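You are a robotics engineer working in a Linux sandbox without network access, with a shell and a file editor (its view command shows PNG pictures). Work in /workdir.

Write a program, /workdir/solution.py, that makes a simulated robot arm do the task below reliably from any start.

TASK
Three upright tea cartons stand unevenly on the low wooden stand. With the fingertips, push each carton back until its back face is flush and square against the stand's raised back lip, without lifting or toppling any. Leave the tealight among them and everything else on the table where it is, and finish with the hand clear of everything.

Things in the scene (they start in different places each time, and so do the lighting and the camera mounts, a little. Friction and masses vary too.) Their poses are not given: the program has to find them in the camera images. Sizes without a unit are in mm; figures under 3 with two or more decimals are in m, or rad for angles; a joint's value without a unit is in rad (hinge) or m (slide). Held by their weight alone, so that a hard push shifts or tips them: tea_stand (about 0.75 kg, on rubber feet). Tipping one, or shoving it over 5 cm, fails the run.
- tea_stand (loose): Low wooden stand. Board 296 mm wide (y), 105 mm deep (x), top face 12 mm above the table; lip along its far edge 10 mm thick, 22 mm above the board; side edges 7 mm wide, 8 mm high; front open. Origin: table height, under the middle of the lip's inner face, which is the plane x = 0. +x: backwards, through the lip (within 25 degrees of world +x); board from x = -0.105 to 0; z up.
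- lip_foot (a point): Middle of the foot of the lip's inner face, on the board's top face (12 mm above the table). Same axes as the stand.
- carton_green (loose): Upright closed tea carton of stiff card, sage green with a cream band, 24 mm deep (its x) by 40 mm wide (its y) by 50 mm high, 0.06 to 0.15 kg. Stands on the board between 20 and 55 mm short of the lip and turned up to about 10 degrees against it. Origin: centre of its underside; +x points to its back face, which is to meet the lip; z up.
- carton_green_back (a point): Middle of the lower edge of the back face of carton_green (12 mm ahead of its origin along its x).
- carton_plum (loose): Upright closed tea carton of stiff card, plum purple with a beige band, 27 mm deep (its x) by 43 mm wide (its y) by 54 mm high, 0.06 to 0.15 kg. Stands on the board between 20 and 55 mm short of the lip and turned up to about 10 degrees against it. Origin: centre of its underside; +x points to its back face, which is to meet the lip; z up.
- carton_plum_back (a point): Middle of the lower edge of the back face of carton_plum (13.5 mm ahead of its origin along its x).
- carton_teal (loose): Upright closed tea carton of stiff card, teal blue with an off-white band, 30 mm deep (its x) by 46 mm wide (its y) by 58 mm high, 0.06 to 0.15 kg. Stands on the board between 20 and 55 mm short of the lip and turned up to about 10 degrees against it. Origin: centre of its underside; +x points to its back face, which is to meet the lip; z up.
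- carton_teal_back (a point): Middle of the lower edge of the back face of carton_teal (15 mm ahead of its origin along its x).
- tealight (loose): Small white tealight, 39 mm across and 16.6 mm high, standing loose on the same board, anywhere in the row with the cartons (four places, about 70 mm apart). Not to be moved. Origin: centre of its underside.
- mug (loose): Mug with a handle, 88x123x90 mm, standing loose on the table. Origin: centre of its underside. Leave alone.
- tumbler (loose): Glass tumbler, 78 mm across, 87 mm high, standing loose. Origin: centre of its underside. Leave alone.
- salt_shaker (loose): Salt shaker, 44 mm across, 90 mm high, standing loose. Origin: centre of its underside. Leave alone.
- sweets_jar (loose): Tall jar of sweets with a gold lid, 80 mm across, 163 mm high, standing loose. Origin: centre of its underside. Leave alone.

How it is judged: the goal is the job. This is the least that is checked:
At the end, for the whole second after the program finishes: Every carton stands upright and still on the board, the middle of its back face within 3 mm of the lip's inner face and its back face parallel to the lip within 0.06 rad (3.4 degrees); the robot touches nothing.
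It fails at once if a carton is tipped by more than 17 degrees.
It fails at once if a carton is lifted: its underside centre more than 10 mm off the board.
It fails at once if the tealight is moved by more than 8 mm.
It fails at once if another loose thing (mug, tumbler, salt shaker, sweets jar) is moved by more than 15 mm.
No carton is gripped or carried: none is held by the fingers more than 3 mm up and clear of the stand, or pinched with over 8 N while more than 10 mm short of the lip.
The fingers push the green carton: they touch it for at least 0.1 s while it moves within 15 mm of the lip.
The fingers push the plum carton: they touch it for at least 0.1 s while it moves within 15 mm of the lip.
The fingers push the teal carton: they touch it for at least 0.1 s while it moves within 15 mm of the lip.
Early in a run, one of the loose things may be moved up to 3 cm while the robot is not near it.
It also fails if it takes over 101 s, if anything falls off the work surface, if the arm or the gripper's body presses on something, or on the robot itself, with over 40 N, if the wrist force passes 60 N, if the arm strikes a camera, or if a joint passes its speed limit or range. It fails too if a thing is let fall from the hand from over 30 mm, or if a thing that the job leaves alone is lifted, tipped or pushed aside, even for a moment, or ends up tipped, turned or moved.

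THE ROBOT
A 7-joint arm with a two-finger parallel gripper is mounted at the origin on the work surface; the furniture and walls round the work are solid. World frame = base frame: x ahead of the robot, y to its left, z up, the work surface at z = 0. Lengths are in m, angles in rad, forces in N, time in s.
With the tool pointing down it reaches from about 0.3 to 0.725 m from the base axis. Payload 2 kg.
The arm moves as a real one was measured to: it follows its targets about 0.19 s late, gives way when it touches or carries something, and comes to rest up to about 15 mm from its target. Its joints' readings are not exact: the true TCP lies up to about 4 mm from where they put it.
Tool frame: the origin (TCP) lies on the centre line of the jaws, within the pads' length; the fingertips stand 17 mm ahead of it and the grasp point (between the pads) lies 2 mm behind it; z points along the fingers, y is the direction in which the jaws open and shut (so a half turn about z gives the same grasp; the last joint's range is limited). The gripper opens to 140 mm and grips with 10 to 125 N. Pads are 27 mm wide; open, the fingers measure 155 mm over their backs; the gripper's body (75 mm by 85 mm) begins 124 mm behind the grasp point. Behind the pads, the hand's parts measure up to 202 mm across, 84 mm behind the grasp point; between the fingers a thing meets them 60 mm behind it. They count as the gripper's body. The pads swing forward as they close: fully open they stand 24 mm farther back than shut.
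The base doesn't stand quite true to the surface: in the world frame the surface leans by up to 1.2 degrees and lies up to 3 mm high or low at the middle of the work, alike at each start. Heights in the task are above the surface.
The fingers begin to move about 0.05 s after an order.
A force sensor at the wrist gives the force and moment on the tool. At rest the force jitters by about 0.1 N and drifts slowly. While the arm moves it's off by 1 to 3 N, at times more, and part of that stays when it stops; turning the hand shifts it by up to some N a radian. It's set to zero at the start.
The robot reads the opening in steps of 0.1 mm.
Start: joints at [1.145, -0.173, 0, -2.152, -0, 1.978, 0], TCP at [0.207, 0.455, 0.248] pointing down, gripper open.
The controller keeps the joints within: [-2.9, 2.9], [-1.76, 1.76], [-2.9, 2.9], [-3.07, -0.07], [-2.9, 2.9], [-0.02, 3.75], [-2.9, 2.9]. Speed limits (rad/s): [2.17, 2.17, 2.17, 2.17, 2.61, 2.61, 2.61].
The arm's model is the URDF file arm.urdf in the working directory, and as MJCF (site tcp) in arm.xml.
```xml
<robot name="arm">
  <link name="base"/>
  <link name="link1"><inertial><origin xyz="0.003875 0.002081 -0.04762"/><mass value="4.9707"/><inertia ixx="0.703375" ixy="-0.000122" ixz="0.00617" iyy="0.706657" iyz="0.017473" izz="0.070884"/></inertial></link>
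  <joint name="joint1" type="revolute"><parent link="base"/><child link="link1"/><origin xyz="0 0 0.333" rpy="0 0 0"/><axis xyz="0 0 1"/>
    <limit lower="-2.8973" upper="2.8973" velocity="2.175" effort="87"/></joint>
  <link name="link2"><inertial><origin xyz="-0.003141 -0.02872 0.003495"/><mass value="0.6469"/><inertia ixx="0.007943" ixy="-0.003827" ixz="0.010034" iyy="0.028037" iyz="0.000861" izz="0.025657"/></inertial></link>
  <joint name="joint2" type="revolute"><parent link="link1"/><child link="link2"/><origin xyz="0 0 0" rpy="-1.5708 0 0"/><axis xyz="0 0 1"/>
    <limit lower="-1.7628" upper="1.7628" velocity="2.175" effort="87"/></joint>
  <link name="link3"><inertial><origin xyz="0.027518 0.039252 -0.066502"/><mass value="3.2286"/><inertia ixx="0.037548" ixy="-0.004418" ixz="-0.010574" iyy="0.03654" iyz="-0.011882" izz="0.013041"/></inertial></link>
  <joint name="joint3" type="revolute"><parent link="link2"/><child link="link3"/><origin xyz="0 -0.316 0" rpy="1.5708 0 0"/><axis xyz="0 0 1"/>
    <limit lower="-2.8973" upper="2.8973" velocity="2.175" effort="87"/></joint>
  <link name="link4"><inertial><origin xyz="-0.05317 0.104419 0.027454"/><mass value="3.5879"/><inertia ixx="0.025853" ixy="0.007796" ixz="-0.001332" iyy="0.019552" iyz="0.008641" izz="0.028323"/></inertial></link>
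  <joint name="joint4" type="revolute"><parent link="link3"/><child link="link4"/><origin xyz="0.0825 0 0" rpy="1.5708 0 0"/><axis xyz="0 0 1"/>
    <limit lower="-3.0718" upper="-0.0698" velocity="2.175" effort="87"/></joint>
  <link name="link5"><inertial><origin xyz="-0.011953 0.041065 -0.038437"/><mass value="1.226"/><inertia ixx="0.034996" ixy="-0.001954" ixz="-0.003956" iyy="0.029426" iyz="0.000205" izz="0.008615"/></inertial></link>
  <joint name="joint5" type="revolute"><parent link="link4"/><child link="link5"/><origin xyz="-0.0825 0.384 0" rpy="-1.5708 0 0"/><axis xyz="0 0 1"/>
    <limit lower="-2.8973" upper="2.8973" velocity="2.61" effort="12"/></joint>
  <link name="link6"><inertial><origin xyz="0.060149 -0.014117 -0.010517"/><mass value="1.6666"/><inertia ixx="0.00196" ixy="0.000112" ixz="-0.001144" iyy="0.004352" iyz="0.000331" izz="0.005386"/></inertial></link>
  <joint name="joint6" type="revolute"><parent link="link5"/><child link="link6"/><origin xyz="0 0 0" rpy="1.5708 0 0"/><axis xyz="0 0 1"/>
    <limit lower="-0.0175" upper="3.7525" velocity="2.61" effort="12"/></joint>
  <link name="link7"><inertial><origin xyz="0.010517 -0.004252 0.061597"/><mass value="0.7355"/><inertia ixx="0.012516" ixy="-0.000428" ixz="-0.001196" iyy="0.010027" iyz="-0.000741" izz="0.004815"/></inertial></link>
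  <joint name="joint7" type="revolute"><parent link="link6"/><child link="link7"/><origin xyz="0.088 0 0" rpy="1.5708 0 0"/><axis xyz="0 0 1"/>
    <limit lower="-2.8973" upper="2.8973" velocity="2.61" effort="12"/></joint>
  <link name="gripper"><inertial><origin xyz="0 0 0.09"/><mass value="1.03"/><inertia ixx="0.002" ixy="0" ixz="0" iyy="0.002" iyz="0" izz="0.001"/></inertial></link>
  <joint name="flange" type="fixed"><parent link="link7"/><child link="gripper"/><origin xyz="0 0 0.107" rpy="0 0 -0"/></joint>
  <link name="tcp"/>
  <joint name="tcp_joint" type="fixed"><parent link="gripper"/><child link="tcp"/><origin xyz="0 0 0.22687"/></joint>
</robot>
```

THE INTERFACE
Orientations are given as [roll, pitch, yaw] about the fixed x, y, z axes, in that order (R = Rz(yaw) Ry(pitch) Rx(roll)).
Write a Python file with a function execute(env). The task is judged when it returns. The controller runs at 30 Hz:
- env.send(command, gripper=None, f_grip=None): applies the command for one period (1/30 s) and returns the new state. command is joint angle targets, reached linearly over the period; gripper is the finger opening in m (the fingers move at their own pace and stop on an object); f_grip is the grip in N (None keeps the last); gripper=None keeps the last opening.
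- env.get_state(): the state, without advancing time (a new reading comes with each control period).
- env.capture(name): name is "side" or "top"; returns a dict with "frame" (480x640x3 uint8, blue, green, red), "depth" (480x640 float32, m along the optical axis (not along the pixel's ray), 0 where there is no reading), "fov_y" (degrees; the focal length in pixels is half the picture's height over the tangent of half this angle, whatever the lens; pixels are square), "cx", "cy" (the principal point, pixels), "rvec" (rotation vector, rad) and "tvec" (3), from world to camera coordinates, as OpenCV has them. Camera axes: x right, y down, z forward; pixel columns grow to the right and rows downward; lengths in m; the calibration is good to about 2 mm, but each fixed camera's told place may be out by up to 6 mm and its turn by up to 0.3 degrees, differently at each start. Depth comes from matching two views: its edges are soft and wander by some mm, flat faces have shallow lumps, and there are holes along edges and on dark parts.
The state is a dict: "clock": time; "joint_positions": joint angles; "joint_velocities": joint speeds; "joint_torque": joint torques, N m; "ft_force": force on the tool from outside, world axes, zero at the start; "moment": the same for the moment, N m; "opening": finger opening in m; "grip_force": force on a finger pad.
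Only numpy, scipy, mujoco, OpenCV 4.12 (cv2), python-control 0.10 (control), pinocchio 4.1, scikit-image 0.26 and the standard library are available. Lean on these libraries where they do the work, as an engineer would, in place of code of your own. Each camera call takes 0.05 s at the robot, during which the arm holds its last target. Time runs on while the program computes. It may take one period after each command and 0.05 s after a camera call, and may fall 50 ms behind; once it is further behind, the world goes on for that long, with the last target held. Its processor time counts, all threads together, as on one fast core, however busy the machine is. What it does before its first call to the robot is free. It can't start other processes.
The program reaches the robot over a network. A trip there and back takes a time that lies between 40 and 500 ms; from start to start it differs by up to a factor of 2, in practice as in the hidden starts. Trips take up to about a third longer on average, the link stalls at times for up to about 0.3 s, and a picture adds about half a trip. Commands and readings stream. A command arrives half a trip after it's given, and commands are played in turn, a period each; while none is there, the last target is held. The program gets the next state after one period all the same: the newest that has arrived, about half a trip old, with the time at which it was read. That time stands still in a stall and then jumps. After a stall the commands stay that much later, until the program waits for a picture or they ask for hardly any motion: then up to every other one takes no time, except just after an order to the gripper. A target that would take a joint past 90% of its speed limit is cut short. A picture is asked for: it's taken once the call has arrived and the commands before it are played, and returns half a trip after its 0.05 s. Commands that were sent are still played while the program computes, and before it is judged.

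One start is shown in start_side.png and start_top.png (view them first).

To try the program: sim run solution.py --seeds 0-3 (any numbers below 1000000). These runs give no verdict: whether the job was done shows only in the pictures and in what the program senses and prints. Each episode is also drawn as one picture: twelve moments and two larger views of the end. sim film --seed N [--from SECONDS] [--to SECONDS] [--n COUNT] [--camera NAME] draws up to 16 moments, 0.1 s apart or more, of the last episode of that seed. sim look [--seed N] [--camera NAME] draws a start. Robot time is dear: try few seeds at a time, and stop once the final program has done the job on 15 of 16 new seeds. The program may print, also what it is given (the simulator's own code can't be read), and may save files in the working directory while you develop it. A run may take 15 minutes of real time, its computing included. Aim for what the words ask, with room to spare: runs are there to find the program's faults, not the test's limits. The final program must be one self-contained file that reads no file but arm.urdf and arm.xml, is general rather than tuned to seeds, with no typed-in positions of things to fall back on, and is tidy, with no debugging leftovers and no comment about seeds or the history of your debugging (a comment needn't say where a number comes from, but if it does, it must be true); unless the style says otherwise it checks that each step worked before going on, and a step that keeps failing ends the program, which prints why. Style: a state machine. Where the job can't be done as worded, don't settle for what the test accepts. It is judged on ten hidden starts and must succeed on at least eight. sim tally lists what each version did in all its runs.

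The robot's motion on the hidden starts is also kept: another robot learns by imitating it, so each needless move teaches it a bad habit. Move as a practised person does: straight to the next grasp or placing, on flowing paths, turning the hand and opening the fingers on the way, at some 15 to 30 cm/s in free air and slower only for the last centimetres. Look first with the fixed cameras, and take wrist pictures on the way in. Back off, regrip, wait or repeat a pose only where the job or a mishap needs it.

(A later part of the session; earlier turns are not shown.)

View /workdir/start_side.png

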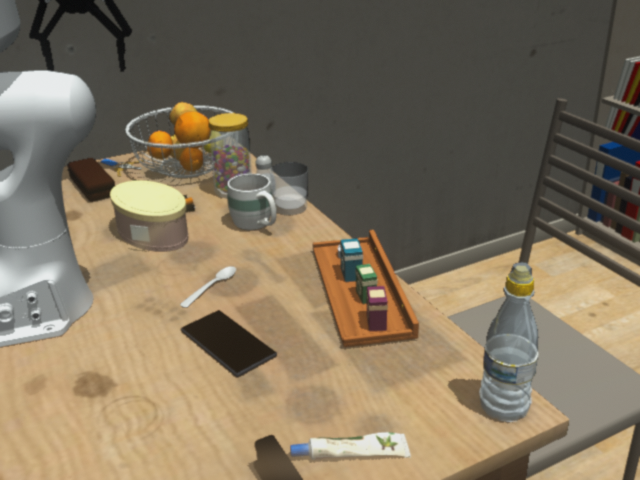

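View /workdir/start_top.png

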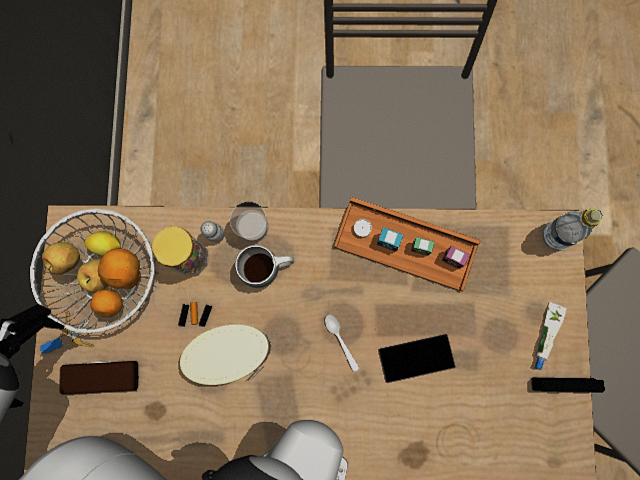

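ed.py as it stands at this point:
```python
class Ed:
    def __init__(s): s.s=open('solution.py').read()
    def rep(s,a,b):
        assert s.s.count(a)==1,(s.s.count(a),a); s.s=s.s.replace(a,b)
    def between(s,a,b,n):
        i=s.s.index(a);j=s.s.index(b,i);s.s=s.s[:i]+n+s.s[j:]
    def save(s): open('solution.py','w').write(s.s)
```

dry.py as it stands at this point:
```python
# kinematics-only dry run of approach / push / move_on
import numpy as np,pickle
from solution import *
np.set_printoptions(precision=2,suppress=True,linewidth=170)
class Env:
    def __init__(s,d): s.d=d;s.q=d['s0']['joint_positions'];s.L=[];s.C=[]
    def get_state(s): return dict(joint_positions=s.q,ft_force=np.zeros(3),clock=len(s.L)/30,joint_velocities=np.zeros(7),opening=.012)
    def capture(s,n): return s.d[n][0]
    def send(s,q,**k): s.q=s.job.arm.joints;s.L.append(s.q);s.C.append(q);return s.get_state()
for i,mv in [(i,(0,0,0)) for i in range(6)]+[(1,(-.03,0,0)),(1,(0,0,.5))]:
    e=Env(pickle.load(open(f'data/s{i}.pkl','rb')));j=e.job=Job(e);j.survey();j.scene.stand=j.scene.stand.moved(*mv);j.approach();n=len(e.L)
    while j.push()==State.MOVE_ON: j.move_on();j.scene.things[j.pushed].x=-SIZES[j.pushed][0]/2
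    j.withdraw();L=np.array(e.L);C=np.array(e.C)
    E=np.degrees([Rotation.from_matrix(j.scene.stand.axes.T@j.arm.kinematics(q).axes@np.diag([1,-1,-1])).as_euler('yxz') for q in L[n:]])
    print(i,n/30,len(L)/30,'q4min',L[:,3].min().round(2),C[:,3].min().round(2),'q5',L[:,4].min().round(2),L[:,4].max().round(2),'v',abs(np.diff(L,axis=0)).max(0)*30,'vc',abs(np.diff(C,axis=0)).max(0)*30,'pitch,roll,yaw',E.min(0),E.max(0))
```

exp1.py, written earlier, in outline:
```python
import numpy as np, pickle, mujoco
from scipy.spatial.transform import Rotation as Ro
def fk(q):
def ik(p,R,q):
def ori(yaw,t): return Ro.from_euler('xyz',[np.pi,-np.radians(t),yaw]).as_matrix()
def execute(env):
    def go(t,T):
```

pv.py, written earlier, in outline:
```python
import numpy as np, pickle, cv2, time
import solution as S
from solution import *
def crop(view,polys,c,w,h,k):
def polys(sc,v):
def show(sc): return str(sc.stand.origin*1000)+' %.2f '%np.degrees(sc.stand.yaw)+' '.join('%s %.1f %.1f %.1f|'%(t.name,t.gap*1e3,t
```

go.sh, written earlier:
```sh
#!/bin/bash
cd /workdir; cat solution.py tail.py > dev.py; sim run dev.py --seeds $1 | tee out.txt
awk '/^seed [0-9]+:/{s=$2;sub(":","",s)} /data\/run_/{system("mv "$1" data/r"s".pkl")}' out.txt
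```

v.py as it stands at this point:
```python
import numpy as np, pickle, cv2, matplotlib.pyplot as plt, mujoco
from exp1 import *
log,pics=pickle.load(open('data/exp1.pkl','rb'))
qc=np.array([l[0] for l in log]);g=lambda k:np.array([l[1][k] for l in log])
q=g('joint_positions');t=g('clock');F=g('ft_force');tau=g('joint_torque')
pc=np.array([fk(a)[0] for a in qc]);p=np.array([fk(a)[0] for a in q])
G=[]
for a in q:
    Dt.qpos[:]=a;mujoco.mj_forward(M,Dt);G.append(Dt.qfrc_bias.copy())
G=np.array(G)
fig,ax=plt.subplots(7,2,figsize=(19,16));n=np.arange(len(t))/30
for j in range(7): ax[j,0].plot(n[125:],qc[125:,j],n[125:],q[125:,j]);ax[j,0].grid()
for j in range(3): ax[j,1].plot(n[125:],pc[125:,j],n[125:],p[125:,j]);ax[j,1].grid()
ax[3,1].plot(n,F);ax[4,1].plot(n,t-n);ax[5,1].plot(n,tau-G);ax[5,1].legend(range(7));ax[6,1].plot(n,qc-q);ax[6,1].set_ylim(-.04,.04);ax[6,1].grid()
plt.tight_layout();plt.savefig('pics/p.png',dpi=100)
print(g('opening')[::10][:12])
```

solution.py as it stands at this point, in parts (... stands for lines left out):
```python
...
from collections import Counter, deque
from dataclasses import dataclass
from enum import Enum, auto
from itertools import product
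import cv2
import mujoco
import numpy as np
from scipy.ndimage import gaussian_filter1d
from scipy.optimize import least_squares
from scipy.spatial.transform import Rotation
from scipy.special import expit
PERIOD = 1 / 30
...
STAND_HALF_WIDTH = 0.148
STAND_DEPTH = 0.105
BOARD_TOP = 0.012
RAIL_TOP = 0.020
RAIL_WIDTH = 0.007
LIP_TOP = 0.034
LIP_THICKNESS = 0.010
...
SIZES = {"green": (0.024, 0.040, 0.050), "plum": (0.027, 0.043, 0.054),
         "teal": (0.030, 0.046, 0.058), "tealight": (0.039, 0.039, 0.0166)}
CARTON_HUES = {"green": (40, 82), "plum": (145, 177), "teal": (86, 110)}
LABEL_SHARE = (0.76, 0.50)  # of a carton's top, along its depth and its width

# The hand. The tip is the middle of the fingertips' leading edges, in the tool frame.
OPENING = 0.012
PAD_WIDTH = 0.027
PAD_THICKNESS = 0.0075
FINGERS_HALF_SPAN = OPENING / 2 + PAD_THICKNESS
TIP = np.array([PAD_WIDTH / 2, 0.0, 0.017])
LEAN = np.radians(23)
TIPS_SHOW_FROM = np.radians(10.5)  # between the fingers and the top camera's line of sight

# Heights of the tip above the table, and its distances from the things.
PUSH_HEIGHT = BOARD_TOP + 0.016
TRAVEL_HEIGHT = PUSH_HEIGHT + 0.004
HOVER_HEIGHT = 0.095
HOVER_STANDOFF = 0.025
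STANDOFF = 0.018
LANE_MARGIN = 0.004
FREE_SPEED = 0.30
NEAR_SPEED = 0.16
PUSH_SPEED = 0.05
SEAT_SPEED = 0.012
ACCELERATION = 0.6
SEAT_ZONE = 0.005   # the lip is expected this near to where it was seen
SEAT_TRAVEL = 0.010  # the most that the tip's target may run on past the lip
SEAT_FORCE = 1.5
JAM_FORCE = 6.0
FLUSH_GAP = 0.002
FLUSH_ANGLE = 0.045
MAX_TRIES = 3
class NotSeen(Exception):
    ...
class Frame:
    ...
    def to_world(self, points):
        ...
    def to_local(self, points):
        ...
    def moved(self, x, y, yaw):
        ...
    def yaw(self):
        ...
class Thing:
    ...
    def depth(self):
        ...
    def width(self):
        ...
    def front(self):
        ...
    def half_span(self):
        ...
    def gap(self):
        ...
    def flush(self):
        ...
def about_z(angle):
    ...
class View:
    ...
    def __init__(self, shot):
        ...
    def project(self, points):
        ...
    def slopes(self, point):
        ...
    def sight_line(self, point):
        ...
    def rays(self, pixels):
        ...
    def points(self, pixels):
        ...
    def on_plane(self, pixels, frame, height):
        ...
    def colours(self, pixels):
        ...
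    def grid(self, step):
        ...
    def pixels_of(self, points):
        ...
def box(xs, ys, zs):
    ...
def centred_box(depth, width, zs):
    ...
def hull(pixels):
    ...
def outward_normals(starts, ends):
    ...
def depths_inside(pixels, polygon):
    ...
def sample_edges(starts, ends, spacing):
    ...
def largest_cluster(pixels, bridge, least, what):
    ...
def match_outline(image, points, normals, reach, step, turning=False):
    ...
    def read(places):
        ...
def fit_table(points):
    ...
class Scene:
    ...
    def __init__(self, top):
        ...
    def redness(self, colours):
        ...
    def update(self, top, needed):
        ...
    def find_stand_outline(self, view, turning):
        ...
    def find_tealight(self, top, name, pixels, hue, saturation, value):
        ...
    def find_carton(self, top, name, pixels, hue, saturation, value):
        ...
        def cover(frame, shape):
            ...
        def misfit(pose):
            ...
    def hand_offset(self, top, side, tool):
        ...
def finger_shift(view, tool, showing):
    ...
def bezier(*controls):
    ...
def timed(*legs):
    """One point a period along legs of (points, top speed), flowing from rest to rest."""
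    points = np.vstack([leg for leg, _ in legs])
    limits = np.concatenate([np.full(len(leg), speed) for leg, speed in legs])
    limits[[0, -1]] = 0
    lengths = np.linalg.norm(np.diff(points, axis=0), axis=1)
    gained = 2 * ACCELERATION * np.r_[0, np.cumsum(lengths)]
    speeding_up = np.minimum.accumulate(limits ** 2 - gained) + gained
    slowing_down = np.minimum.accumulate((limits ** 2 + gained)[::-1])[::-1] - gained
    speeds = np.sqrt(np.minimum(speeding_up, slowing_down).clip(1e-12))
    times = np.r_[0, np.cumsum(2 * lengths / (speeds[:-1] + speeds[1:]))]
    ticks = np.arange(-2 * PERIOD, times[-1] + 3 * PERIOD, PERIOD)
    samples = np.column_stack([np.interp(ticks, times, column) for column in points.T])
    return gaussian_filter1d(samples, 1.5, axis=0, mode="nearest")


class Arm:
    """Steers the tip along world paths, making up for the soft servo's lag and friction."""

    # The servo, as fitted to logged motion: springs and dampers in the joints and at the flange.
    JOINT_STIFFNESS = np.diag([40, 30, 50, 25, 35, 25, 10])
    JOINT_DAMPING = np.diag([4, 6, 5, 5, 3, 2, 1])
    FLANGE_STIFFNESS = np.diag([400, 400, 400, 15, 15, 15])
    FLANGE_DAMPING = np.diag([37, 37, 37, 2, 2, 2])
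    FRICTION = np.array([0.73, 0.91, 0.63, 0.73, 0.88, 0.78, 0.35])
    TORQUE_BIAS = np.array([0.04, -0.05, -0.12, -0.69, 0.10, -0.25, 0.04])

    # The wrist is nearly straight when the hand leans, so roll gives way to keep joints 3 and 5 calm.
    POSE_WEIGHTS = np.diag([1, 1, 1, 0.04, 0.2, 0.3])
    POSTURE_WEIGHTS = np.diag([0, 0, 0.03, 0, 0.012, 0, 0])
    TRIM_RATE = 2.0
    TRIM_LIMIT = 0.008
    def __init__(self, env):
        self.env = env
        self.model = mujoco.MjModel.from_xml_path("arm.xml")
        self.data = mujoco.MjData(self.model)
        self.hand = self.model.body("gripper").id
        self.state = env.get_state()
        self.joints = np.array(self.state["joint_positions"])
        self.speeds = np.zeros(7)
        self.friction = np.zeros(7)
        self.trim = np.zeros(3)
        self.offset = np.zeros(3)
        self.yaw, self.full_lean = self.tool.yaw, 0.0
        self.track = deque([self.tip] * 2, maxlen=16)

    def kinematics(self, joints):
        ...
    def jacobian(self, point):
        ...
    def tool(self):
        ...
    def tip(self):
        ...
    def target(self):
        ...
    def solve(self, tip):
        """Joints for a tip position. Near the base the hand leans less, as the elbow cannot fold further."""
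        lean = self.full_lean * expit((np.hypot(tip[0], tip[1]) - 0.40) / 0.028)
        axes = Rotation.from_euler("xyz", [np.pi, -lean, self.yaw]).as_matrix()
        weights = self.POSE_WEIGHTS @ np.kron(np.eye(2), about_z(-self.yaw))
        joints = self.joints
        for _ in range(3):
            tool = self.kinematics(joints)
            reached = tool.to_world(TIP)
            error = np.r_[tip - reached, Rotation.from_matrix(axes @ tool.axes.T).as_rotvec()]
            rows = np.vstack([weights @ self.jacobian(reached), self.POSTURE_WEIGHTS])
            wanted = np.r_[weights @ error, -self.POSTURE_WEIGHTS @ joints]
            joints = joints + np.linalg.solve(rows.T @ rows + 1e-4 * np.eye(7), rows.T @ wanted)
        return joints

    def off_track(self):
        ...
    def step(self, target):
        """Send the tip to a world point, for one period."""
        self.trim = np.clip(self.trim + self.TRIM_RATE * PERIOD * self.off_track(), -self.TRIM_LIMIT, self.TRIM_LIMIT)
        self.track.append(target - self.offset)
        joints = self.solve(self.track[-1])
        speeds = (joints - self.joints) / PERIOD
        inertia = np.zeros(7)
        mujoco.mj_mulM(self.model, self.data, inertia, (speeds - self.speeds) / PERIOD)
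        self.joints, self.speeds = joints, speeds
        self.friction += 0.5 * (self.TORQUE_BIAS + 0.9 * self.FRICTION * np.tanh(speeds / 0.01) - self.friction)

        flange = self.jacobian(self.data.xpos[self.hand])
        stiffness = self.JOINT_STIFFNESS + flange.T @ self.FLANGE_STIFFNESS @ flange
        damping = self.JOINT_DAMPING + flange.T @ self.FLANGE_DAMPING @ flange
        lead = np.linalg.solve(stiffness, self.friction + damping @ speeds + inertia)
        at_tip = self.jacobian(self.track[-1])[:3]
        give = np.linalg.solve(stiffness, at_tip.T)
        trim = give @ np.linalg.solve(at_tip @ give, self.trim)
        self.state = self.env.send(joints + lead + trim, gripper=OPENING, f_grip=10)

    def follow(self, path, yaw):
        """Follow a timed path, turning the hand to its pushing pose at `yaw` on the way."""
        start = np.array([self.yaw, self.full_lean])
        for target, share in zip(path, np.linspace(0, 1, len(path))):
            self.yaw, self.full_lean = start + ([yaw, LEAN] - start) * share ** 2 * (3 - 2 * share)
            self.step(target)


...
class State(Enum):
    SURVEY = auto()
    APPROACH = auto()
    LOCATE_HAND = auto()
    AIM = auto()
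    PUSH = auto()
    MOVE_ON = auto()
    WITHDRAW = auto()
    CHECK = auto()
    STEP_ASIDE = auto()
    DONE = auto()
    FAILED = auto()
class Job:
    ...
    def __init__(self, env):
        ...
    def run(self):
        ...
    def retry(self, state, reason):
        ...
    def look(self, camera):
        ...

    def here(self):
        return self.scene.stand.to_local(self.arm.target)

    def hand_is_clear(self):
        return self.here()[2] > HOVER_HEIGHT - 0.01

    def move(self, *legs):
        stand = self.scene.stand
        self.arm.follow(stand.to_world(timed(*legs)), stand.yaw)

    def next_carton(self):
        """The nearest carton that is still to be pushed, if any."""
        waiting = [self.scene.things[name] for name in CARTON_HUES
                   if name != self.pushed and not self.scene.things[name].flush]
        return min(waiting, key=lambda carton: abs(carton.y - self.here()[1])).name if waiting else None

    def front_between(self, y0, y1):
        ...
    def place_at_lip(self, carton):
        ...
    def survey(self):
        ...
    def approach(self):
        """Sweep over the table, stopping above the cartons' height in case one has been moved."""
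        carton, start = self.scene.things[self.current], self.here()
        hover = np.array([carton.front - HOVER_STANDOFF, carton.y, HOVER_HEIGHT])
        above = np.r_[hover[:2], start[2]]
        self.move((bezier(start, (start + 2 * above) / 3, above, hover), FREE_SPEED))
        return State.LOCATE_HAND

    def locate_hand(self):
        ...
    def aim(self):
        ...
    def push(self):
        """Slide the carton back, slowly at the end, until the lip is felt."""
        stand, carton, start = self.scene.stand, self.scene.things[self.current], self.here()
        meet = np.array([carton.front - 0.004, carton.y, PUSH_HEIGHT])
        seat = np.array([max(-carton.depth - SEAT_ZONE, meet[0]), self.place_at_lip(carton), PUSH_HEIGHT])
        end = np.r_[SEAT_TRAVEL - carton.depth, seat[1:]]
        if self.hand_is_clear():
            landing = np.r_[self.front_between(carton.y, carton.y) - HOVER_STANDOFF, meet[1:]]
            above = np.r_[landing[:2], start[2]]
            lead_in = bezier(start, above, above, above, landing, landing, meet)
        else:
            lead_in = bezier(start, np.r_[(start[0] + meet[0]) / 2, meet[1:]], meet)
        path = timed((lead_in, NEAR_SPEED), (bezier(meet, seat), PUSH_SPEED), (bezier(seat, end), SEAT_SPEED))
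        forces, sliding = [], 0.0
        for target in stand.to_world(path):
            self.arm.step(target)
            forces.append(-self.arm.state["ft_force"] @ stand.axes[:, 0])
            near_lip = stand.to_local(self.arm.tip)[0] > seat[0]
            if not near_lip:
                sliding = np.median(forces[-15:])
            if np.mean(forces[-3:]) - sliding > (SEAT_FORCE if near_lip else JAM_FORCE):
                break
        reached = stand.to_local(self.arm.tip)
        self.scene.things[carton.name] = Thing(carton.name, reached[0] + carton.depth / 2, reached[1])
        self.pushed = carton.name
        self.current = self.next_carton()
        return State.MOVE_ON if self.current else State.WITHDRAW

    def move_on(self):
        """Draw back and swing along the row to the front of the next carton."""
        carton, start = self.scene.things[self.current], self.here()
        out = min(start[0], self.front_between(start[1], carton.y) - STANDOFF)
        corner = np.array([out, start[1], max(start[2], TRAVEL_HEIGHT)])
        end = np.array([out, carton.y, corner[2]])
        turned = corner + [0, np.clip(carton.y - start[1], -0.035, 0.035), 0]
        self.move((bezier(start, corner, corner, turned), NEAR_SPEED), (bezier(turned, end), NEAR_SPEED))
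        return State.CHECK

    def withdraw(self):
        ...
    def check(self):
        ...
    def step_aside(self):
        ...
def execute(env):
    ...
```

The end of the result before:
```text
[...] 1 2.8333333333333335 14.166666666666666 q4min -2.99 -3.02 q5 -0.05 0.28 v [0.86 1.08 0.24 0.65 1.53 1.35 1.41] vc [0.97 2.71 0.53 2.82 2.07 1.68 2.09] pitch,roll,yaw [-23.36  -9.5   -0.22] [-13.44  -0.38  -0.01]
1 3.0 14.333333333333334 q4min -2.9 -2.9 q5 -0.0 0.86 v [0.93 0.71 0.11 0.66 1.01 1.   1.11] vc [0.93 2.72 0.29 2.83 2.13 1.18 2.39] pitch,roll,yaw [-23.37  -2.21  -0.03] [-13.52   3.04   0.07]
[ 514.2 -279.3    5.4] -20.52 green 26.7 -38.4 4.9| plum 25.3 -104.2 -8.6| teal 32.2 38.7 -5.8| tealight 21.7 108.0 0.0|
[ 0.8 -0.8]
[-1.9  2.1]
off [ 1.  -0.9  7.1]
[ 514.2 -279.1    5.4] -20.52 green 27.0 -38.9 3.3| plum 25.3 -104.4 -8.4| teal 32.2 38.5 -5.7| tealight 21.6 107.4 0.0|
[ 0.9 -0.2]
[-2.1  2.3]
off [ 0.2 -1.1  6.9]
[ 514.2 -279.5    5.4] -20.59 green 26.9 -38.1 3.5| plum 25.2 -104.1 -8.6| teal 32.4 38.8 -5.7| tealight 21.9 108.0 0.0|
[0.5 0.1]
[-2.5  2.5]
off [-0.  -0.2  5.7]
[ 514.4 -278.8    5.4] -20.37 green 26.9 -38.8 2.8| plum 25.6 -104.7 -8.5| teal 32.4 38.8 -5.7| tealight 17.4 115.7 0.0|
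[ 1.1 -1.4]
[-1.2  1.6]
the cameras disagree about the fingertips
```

```bash
cd /workdir; python - <<'E'
from ed import Ed
e=Ed()
e.rep("LEAN = np.radians(23)\n","PUSH_LEAN = np.radians(18)\nHOVER_LEAN = np.radians(23)\n")
e.rep("    TRIM_RATE = 2.0","    STEP_DAMPING = np.diag([1, 1, 500, 1, 500, 1, 1]) * 1e-5\n    TRIM_RATE = 2.0")
e.rep("1e-4 * np.eye(7), rows","self.STEP_DAMPING, rows")
e.rep("def follow(self, path, yaw):","def follow(self, path, yaw, lean):")
e.rep("turning the hand to its pushing pose at `yaw` on the way","turning and leaning the hand on the way")
e.rep("[yaw, LEAN]","[yaw, lean]")
e.between("    def follow(self","\n\n# ----",'''    def turn(self, yaw, lean, periods):
        """Have the hand turn and lean smoothly during the coming steps."""
        start, share = np.array([self.yaw, self.full_lean]), np.linspace(0, 1, periods)[:, None]
        self.turning = deque(start + ([yaw, lean] - start) * share ** 2 * (3 - 2 * share))
''')
e.rep("        self.track = deque(","        self.turning = deque()\n        self.track = deque(")
e.rep("        self.track.append(target - self.offset)\n","""        self.track.append(target - self.offset)
        if self.turning:
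            self.yaw, self.full_lean = self.turning.popleft()
""")
e.between("    def move(self","    def next_carton",'''    def move(self, lean, *legs):
        path = self.scene.stand.to_world(timed(*legs))
        self.arm.turn(self.scene.stand.yaw, lean, len(path))
        for target in path:
            self.arm.step(target)

''')
e.s=e.s.replace("self.move((bezier(start, corner","self.move(PUSH_LEAN, (bezier(start, corner").replace("self.move((bezier","self.move(HOVER_LEAN, (bezier")
e.rep("        forces, sliding =","        self.arm.turn(stand.yaw, PUSH_LEAN, np.sum(path[:, 0] <= meet[0]))\n        forces, sliding =")
e.rep("np.arange(-2 * PERIOD, times[-1] + 3 * PERIOD, PERIOD)","np.arange(-3 * PERIOD, times[-1] + 4 * PERIOD, PERIOD)")
e.rep("    gained = 2","""    headings = np.diff(points, axis=0) / (lengths[:, None] + 1e-12)
    bends = np.linalg.norm(np.cross(headings[:-1], headings[1:]), axis=1) / (lengths[1:] + 1e-12)
    limits[1:-1] = np.minimum(limits[1:-1], np.sqrt(ACCELERATION / (bends + 1e-9)))
    gained = 2""")
e.save()
E
python dry.py
```

```text
0 3.3666666666666667 14.8 q4min -2.85 -2.87 q5 -0.0 0.27 v [0.86 0.71 0.12 0.62 0.16 1.05 0.41] vc [0.86 2.54 0.22 2.63 0.48 1.09 0.61] pitch,roll,yaw [-23.21  -5.42  -0.1 ] [-18.21  -0.65  -0.02]
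1 2.966666666666667 14.966666666666667 q4min -2.96 -2.97 q5 -0.0 0.26 v [0.83 0.83 0.15 0.62 0.23 1.07 0.45] vc [0.82 2.55 0.22 2.65 0.59 1.16 0.55] pitch,roll,yaw [-22.58  -7.06  -0.16] [-15.99  -0.72  -0.02]
2 3.3333333333333335 15.133333333333333 q4min -2.88 -2.9 q5 -0.0 0.29 v [0.87 0.72 0.13 0.63 0.19 1.12 0.41] vc [0.87 2.55 0.23 2.64 0.47 1.17 0.5 ] pitch,roll,yaw [-23.16  -6.33  -0.11] [-17.98  -1.21  -0.02]
3 3.2 16.033333333333335 q4min -2.93 -2.94 q5 -0.0 0.56 v [0.86 0.66 0.2  0.62 0.47 1.15 0.56] vc [0.86 2.54 0.32 2.64 0.58 1.24 0.69] pitch,roll,yaw [-23.56  -7.19  -0.18] [-17.81  -1.2   -0.04]
4 3.1666666666666665 14.566666666666666 q4min -2.87 -2.89 q5 -0.04 0.12 v [0.79 0.8  0.07 0.58 0.1  1.01 0.4 ] vc [0.79 2.53 0.12 2.63 0.36 1.11 0.45] pitch,roll,yaw [-23.06  -3.28  -0.07] [-18.06   1.71   0.03]
5 3.3666666666666667 15.5 q4min -2.91 -2.93 q5 -0.0 0.5 v [0.91 0.69 0.21 0.64 0.37 1.18 0.41] vc [0.9  2.54 0.29 2.64 0.43 1.26 0.59] pitch,roll,yaw [-23.13  -7.65  -0.15] [-17.75  -2.36  -0.05]
1 2.933333333333333 14.933333333333334 q4min -2.94 -2.96 q5 -0.0 0.26 v [0.86 0.87 0.14 0.65 0.24 0.99 0.48] vc [0.86 2.55 0.15 2.66 0.57 1.13 0.53] pitch,roll,yaw [-20.93  -7.04  -0.16] [-11.8   -0.35  -0.01]
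1 3.1 15.1 q4min -2.88 -2.89 q5 -0.0 0.64 v [0.93 0.71 0.14 0.66 0.75 0.88 1.05] vc [0.93 2.55 0.61 2.66 1.12 1.12 1.46] pitch,roll,yaw [-23.25  -3.34  -0.05] [-11.63   1.26   0.03]
```

```bash
cd /workdir; python - <<'E'
from ed import Ed
e=Ed()
e.rep("self.tool.yaw, 0.0","self.tool.yaw, np.arcsin(self.tool.axes[2, 0])")
e.save()
E
python dry.py | cut -c1-150 | head -3
cat > pl.py <<'E'
import sys,pickle,matplotlib.pyplot as plt
from solution import *
from exp1 import fk
seeds=sys.argv[1:];fig,ax=plt.subplots(5,len(seeds),figsize=(19,14),squeeze=False)
for c,sd in enumerate(seeds):
    log,pics=pickle.load(open(f'data/r{sd}.pkl','rb'));g=lambda k:np.array([l[k] for l in log]);n=np.arange(len(log))/30
    P=[];T=[];F=[];H=[];Y=[]
    for l in log:
        S=Frame(l['so'],l['sa']);tool=Frame(*fk(l['joint_positions'])[:2])
        P.append(S.to_local(tool.to_world(TIP)+l['offset']));T.append(S.to_local(l['target']));F.append(l['ft_force']@S.axes)
        H.append(S.to_local(tool.to_world(box((-.0135,),(-.0135,.0135),(.017,)))+l['offset'])[:,2].min()-.012);Y.append(np.degrees(tool.axes[:,1]@S.axes[:,0]))
    P,T,F,H=[np.array(a) for a in(P,T,F,H)];P*=1e3;T*=1e3
    a=ax[:,c];a[0].plot(n,T[:,0],n,P[:,0]);a[0].set_ylim(-120,0);a[0].set_title(sd)
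    a[1].plot(n,T[:,2]-12,n,P[:,2]-12,n,H*1e3,n,Y);a[1].set_ylim(-3,28);a[1].legend(['target z','tip z','heel clearance','yaw deg'])
    a[2].plot(n,F);a[2].legend('xyz');a[3].plot(T[:,1],T[:,0],P[:,1],P[:,0],'.-');a[3].set_xlim(150,-150);a[3].set_ylim(-130,0)
    a[4].plot(n,g('trim')*1e3)
    for b in a:b.grid()
plt.tight_layout();plt.savefig('pics/p.png',dpi=95)
E
./go.sh 0-1; python pl.py 0 1
```

View /workdir/pics/p.png

```text
0 3.3666666666666667 14.8 q4min -2.85 -2.87 q5 -0.0 0.27 v [0.86 0.71 0.12 0.61 0.16 1.05 0.41] vc [0.86 0.98 0.22 0.93 0.48 1.07 0.61] pitch,roll,yaw
1 2.966666666666667 14.966666666666667 q4min -2.96 -2.97 q5 -0.0 0.26 v [0.83 0.83 0.15 0.62 0.23 1.07 0.45] vc [0.82 0.96 0.22 0.87 0.59 1.16 0.55] p
2 3.3333333333333335 15.133333333333333 q4min -2.88 -2.9 q5 -0.0 0.29 v [0.87 0.72 0.13 0.62 0.19 1.12 0.41] vc [0.87 0.99 0.23 0.94 0.47 1.17 0.5 ] p
seed 0: ran (16.04 s, 0.17 s of it while the program computed)
  peaks (forces smoothed over 0.04 s; joint_speed as a share of its limit): {'wrist_N': 4.26, 'joint_speed': 0.4}
  printed:
     0.13 survey [ 514.4 -279.     5.4] -20.45 green 27.1 -38.6 3.7| plum 25.6 -104.5 -8.4| teal 32.3 38.4 -5.9| teali 21.2 108.2 0.0| 
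     3.96 locate [ 514.2 -279.1    5.4] -20.59 green 26.4 -38.5 3.9| plum 25.2 -104.4 -8.3| teal 32.1 38.4 -5.3| teali 21.8 107.7 0.0| [1.8 0.1 6.5]
    teal: -0.6 mm from the lip, turned -0.3 degrees
     7.82 check  [ 514.2 -279.5    5.4] -20.59 green 26.5 -38.1 4.4| plum 25.2 -104.4 -8.3| teal -0.6 39.4 -0.3| teali 21.9 107.7 0.0| 
    green: -0.5 mm from the lip, turned 0.4 degrees
    11.38 check  [ 514.4 -279.5    5.4] -20.52 green -0.5 -42.1 0.4| plum 25.3 -104.2 -8.5| teal -0.5 39.3 -0.3| teali 22.0 107.7 0.0| 
    plum: 0.1 mm from the lip, turned -0.4 degrees
    14.62 check  [ 514.9 -279.1    5.4] -20.23 green 0.2 -42.5 -0.5| plum 0.1 -105.6 -0.4| teal -0.4 38.9 -0.7| teali 21.8 107.7 0.0| 
    Done: all three cartons are flush against the lip.
    data/run_373636.pkl
seed 1: ran (16.33 s, 0.23 s of it while the program computed)
  peaks (forces smoothed over 0.04 s; joint_speed as a share of its limit): {'wrist_N': 6.16, 'joint_speed': 0.42}
  printed:
     0.15 survey [ 505.8 -198.1   -4.2] -5.44 green 41.7 104.3 -1.6| plum 39.5 -32.8 1.0| teal 32.6 31.3 -1.1| teali 39.2 -105.2 0.0| 
     3.67 locate [ 505.8 -197.8   -4.2] -5.37 green 41.2 104.1 -1.6| plum 39.6 -33.0 1.1| teal 32.5 31.1 -1.1| teali 39.3 -105.4 0.0| [-4.7  7.3 -0.9]
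    green: -0.1 mm from the lip, turned 0.1 degrees
     7.94 check  [ 505.8 -198.1   -4.2] -5.51 green -0.1 104.1 0.1| plum 39.6 -33.0 1.1| teal 32.6 31.3 -1.0| teali 39.0 -105.3 0.0| 
    teal: 0.3 mm from the lip, turned 0.1 degrees
    11.53 check  [ 506.2 -198.1   -4.2] -5.51 green 0.2 104.1 0.5| plum 39.9 -32.9 1.1| teal 0.3 28.3 0.1| teali 37.9 -105.6 0.0| 
    plum: -0.0 mm from the lip, turned -0.1 degrees
    14.91 check  [ 506.2 -198.1   -4.2] -5.51 green 0.3 104.1 0.4| plum -0.0 -36.7 -0.1| teal 0.3 28.4 0.0| teali 38.7 -105.4 0.0| 
    Done: all three cartons are flush against the lip.
    data/run_447398.pkl
seed 0 drawn, picture: /workdir/pics/film_9_0.png
seed 1 drawn, picture: /workdir/pics/film_9_1.png
2 run
```

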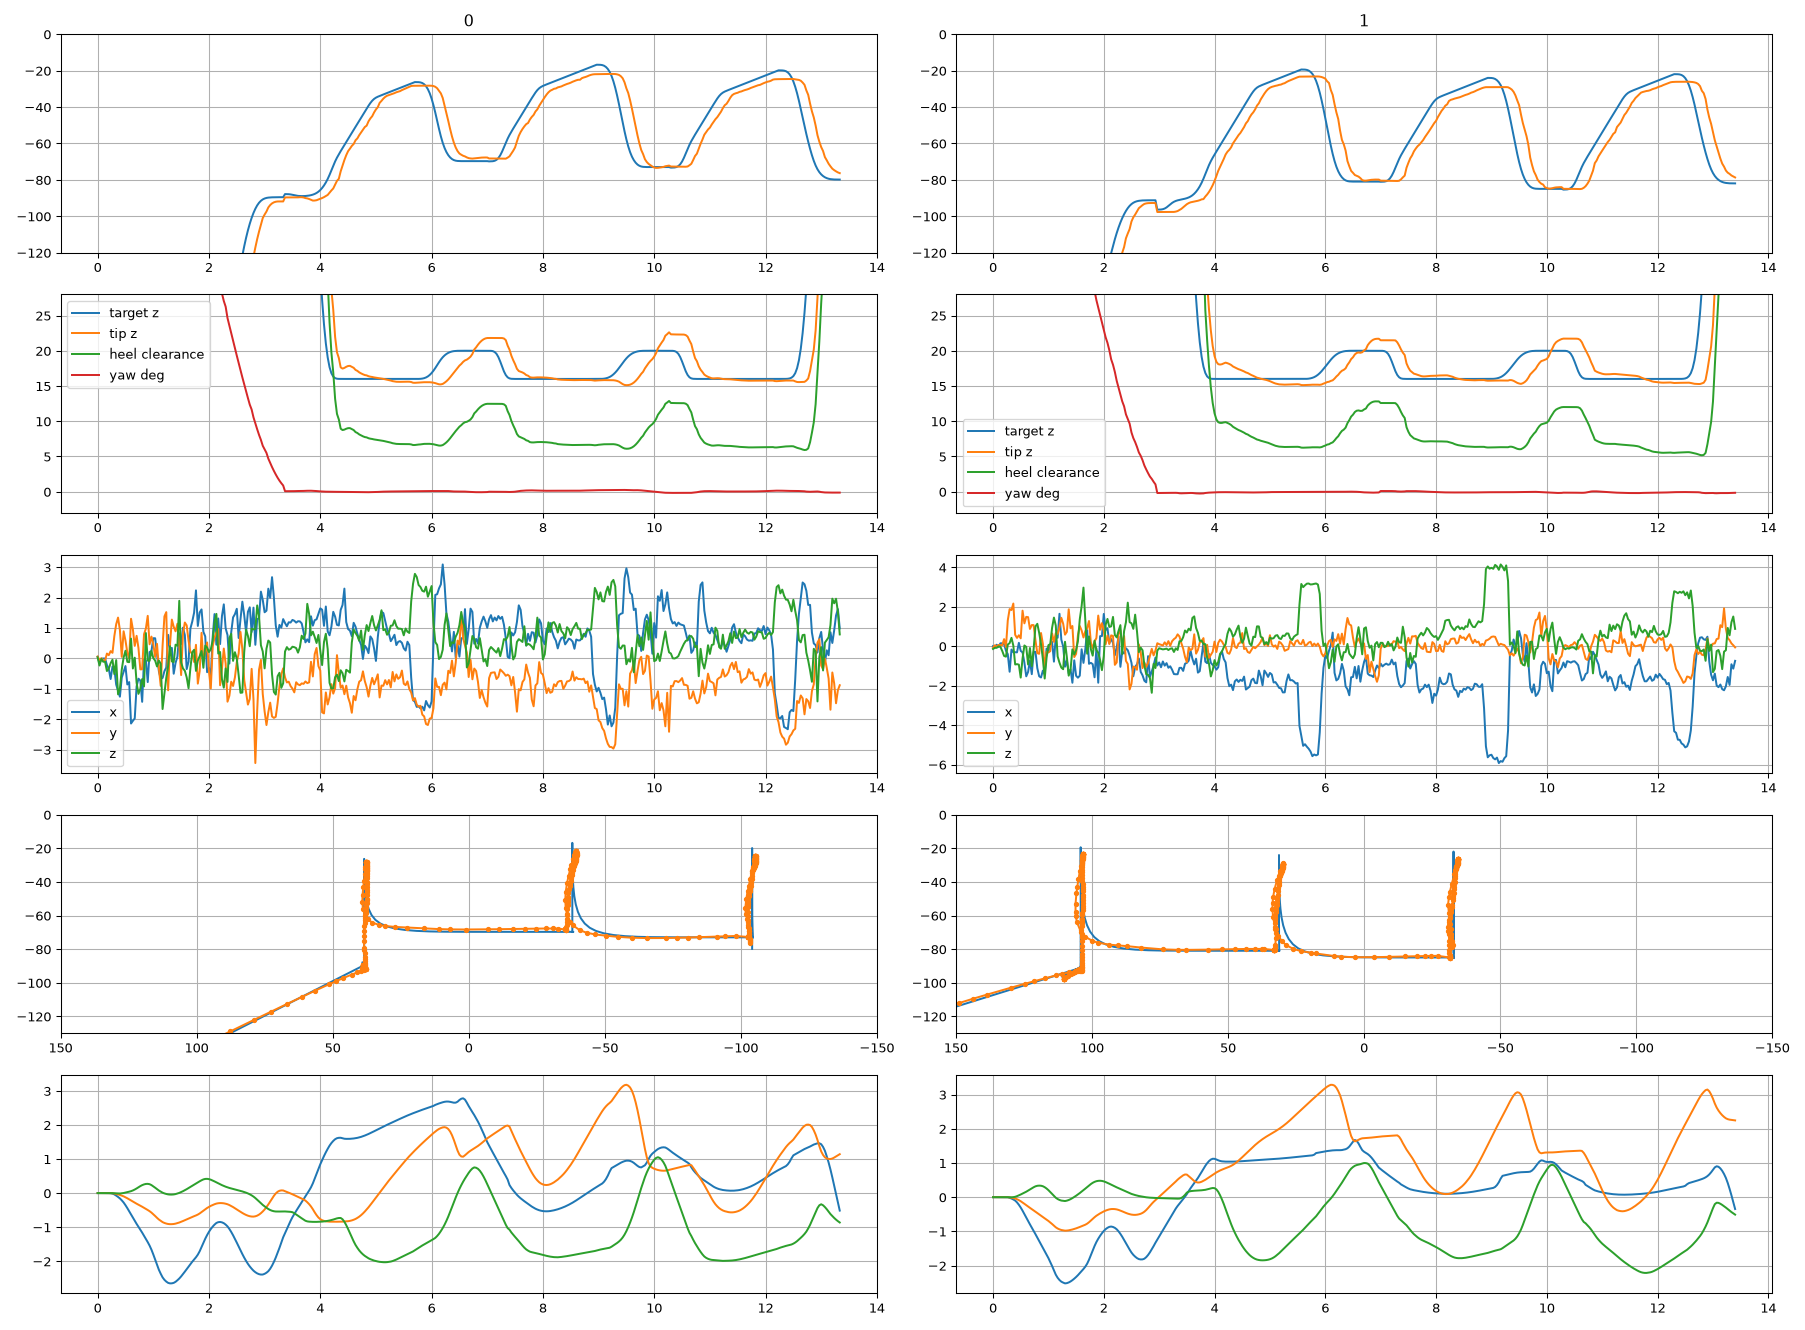

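View /workdir/pics/film_9_0.png

```bash
cd /workdir; cat > df.py <<'E'
import sys,pickle
from pv import *
rows=[]
for sd in sys.argv[1:]:
    log,pics=pickle.load(open(f'data/r{sd}.pkl','rb'));T=[View(p[1]) for p in pics if p[0]=='top'];sc=Scene(T[0]);c=T[0].project(sc.stand.to_world([-.06,0,.02]))
    a=[crop(v,[],c,160,110,3) for v in T]
    rows.append(np.hstack([a[1],a[2],a[-1],np.clip(128+2*(a[-1].astype(int)-a[0]),0,255).astype('u1')]))
cv2.imwrite('pics/e.png',np.vstack(rows))
E
python df.py 0 1
```

View /workdir/pics/e.png

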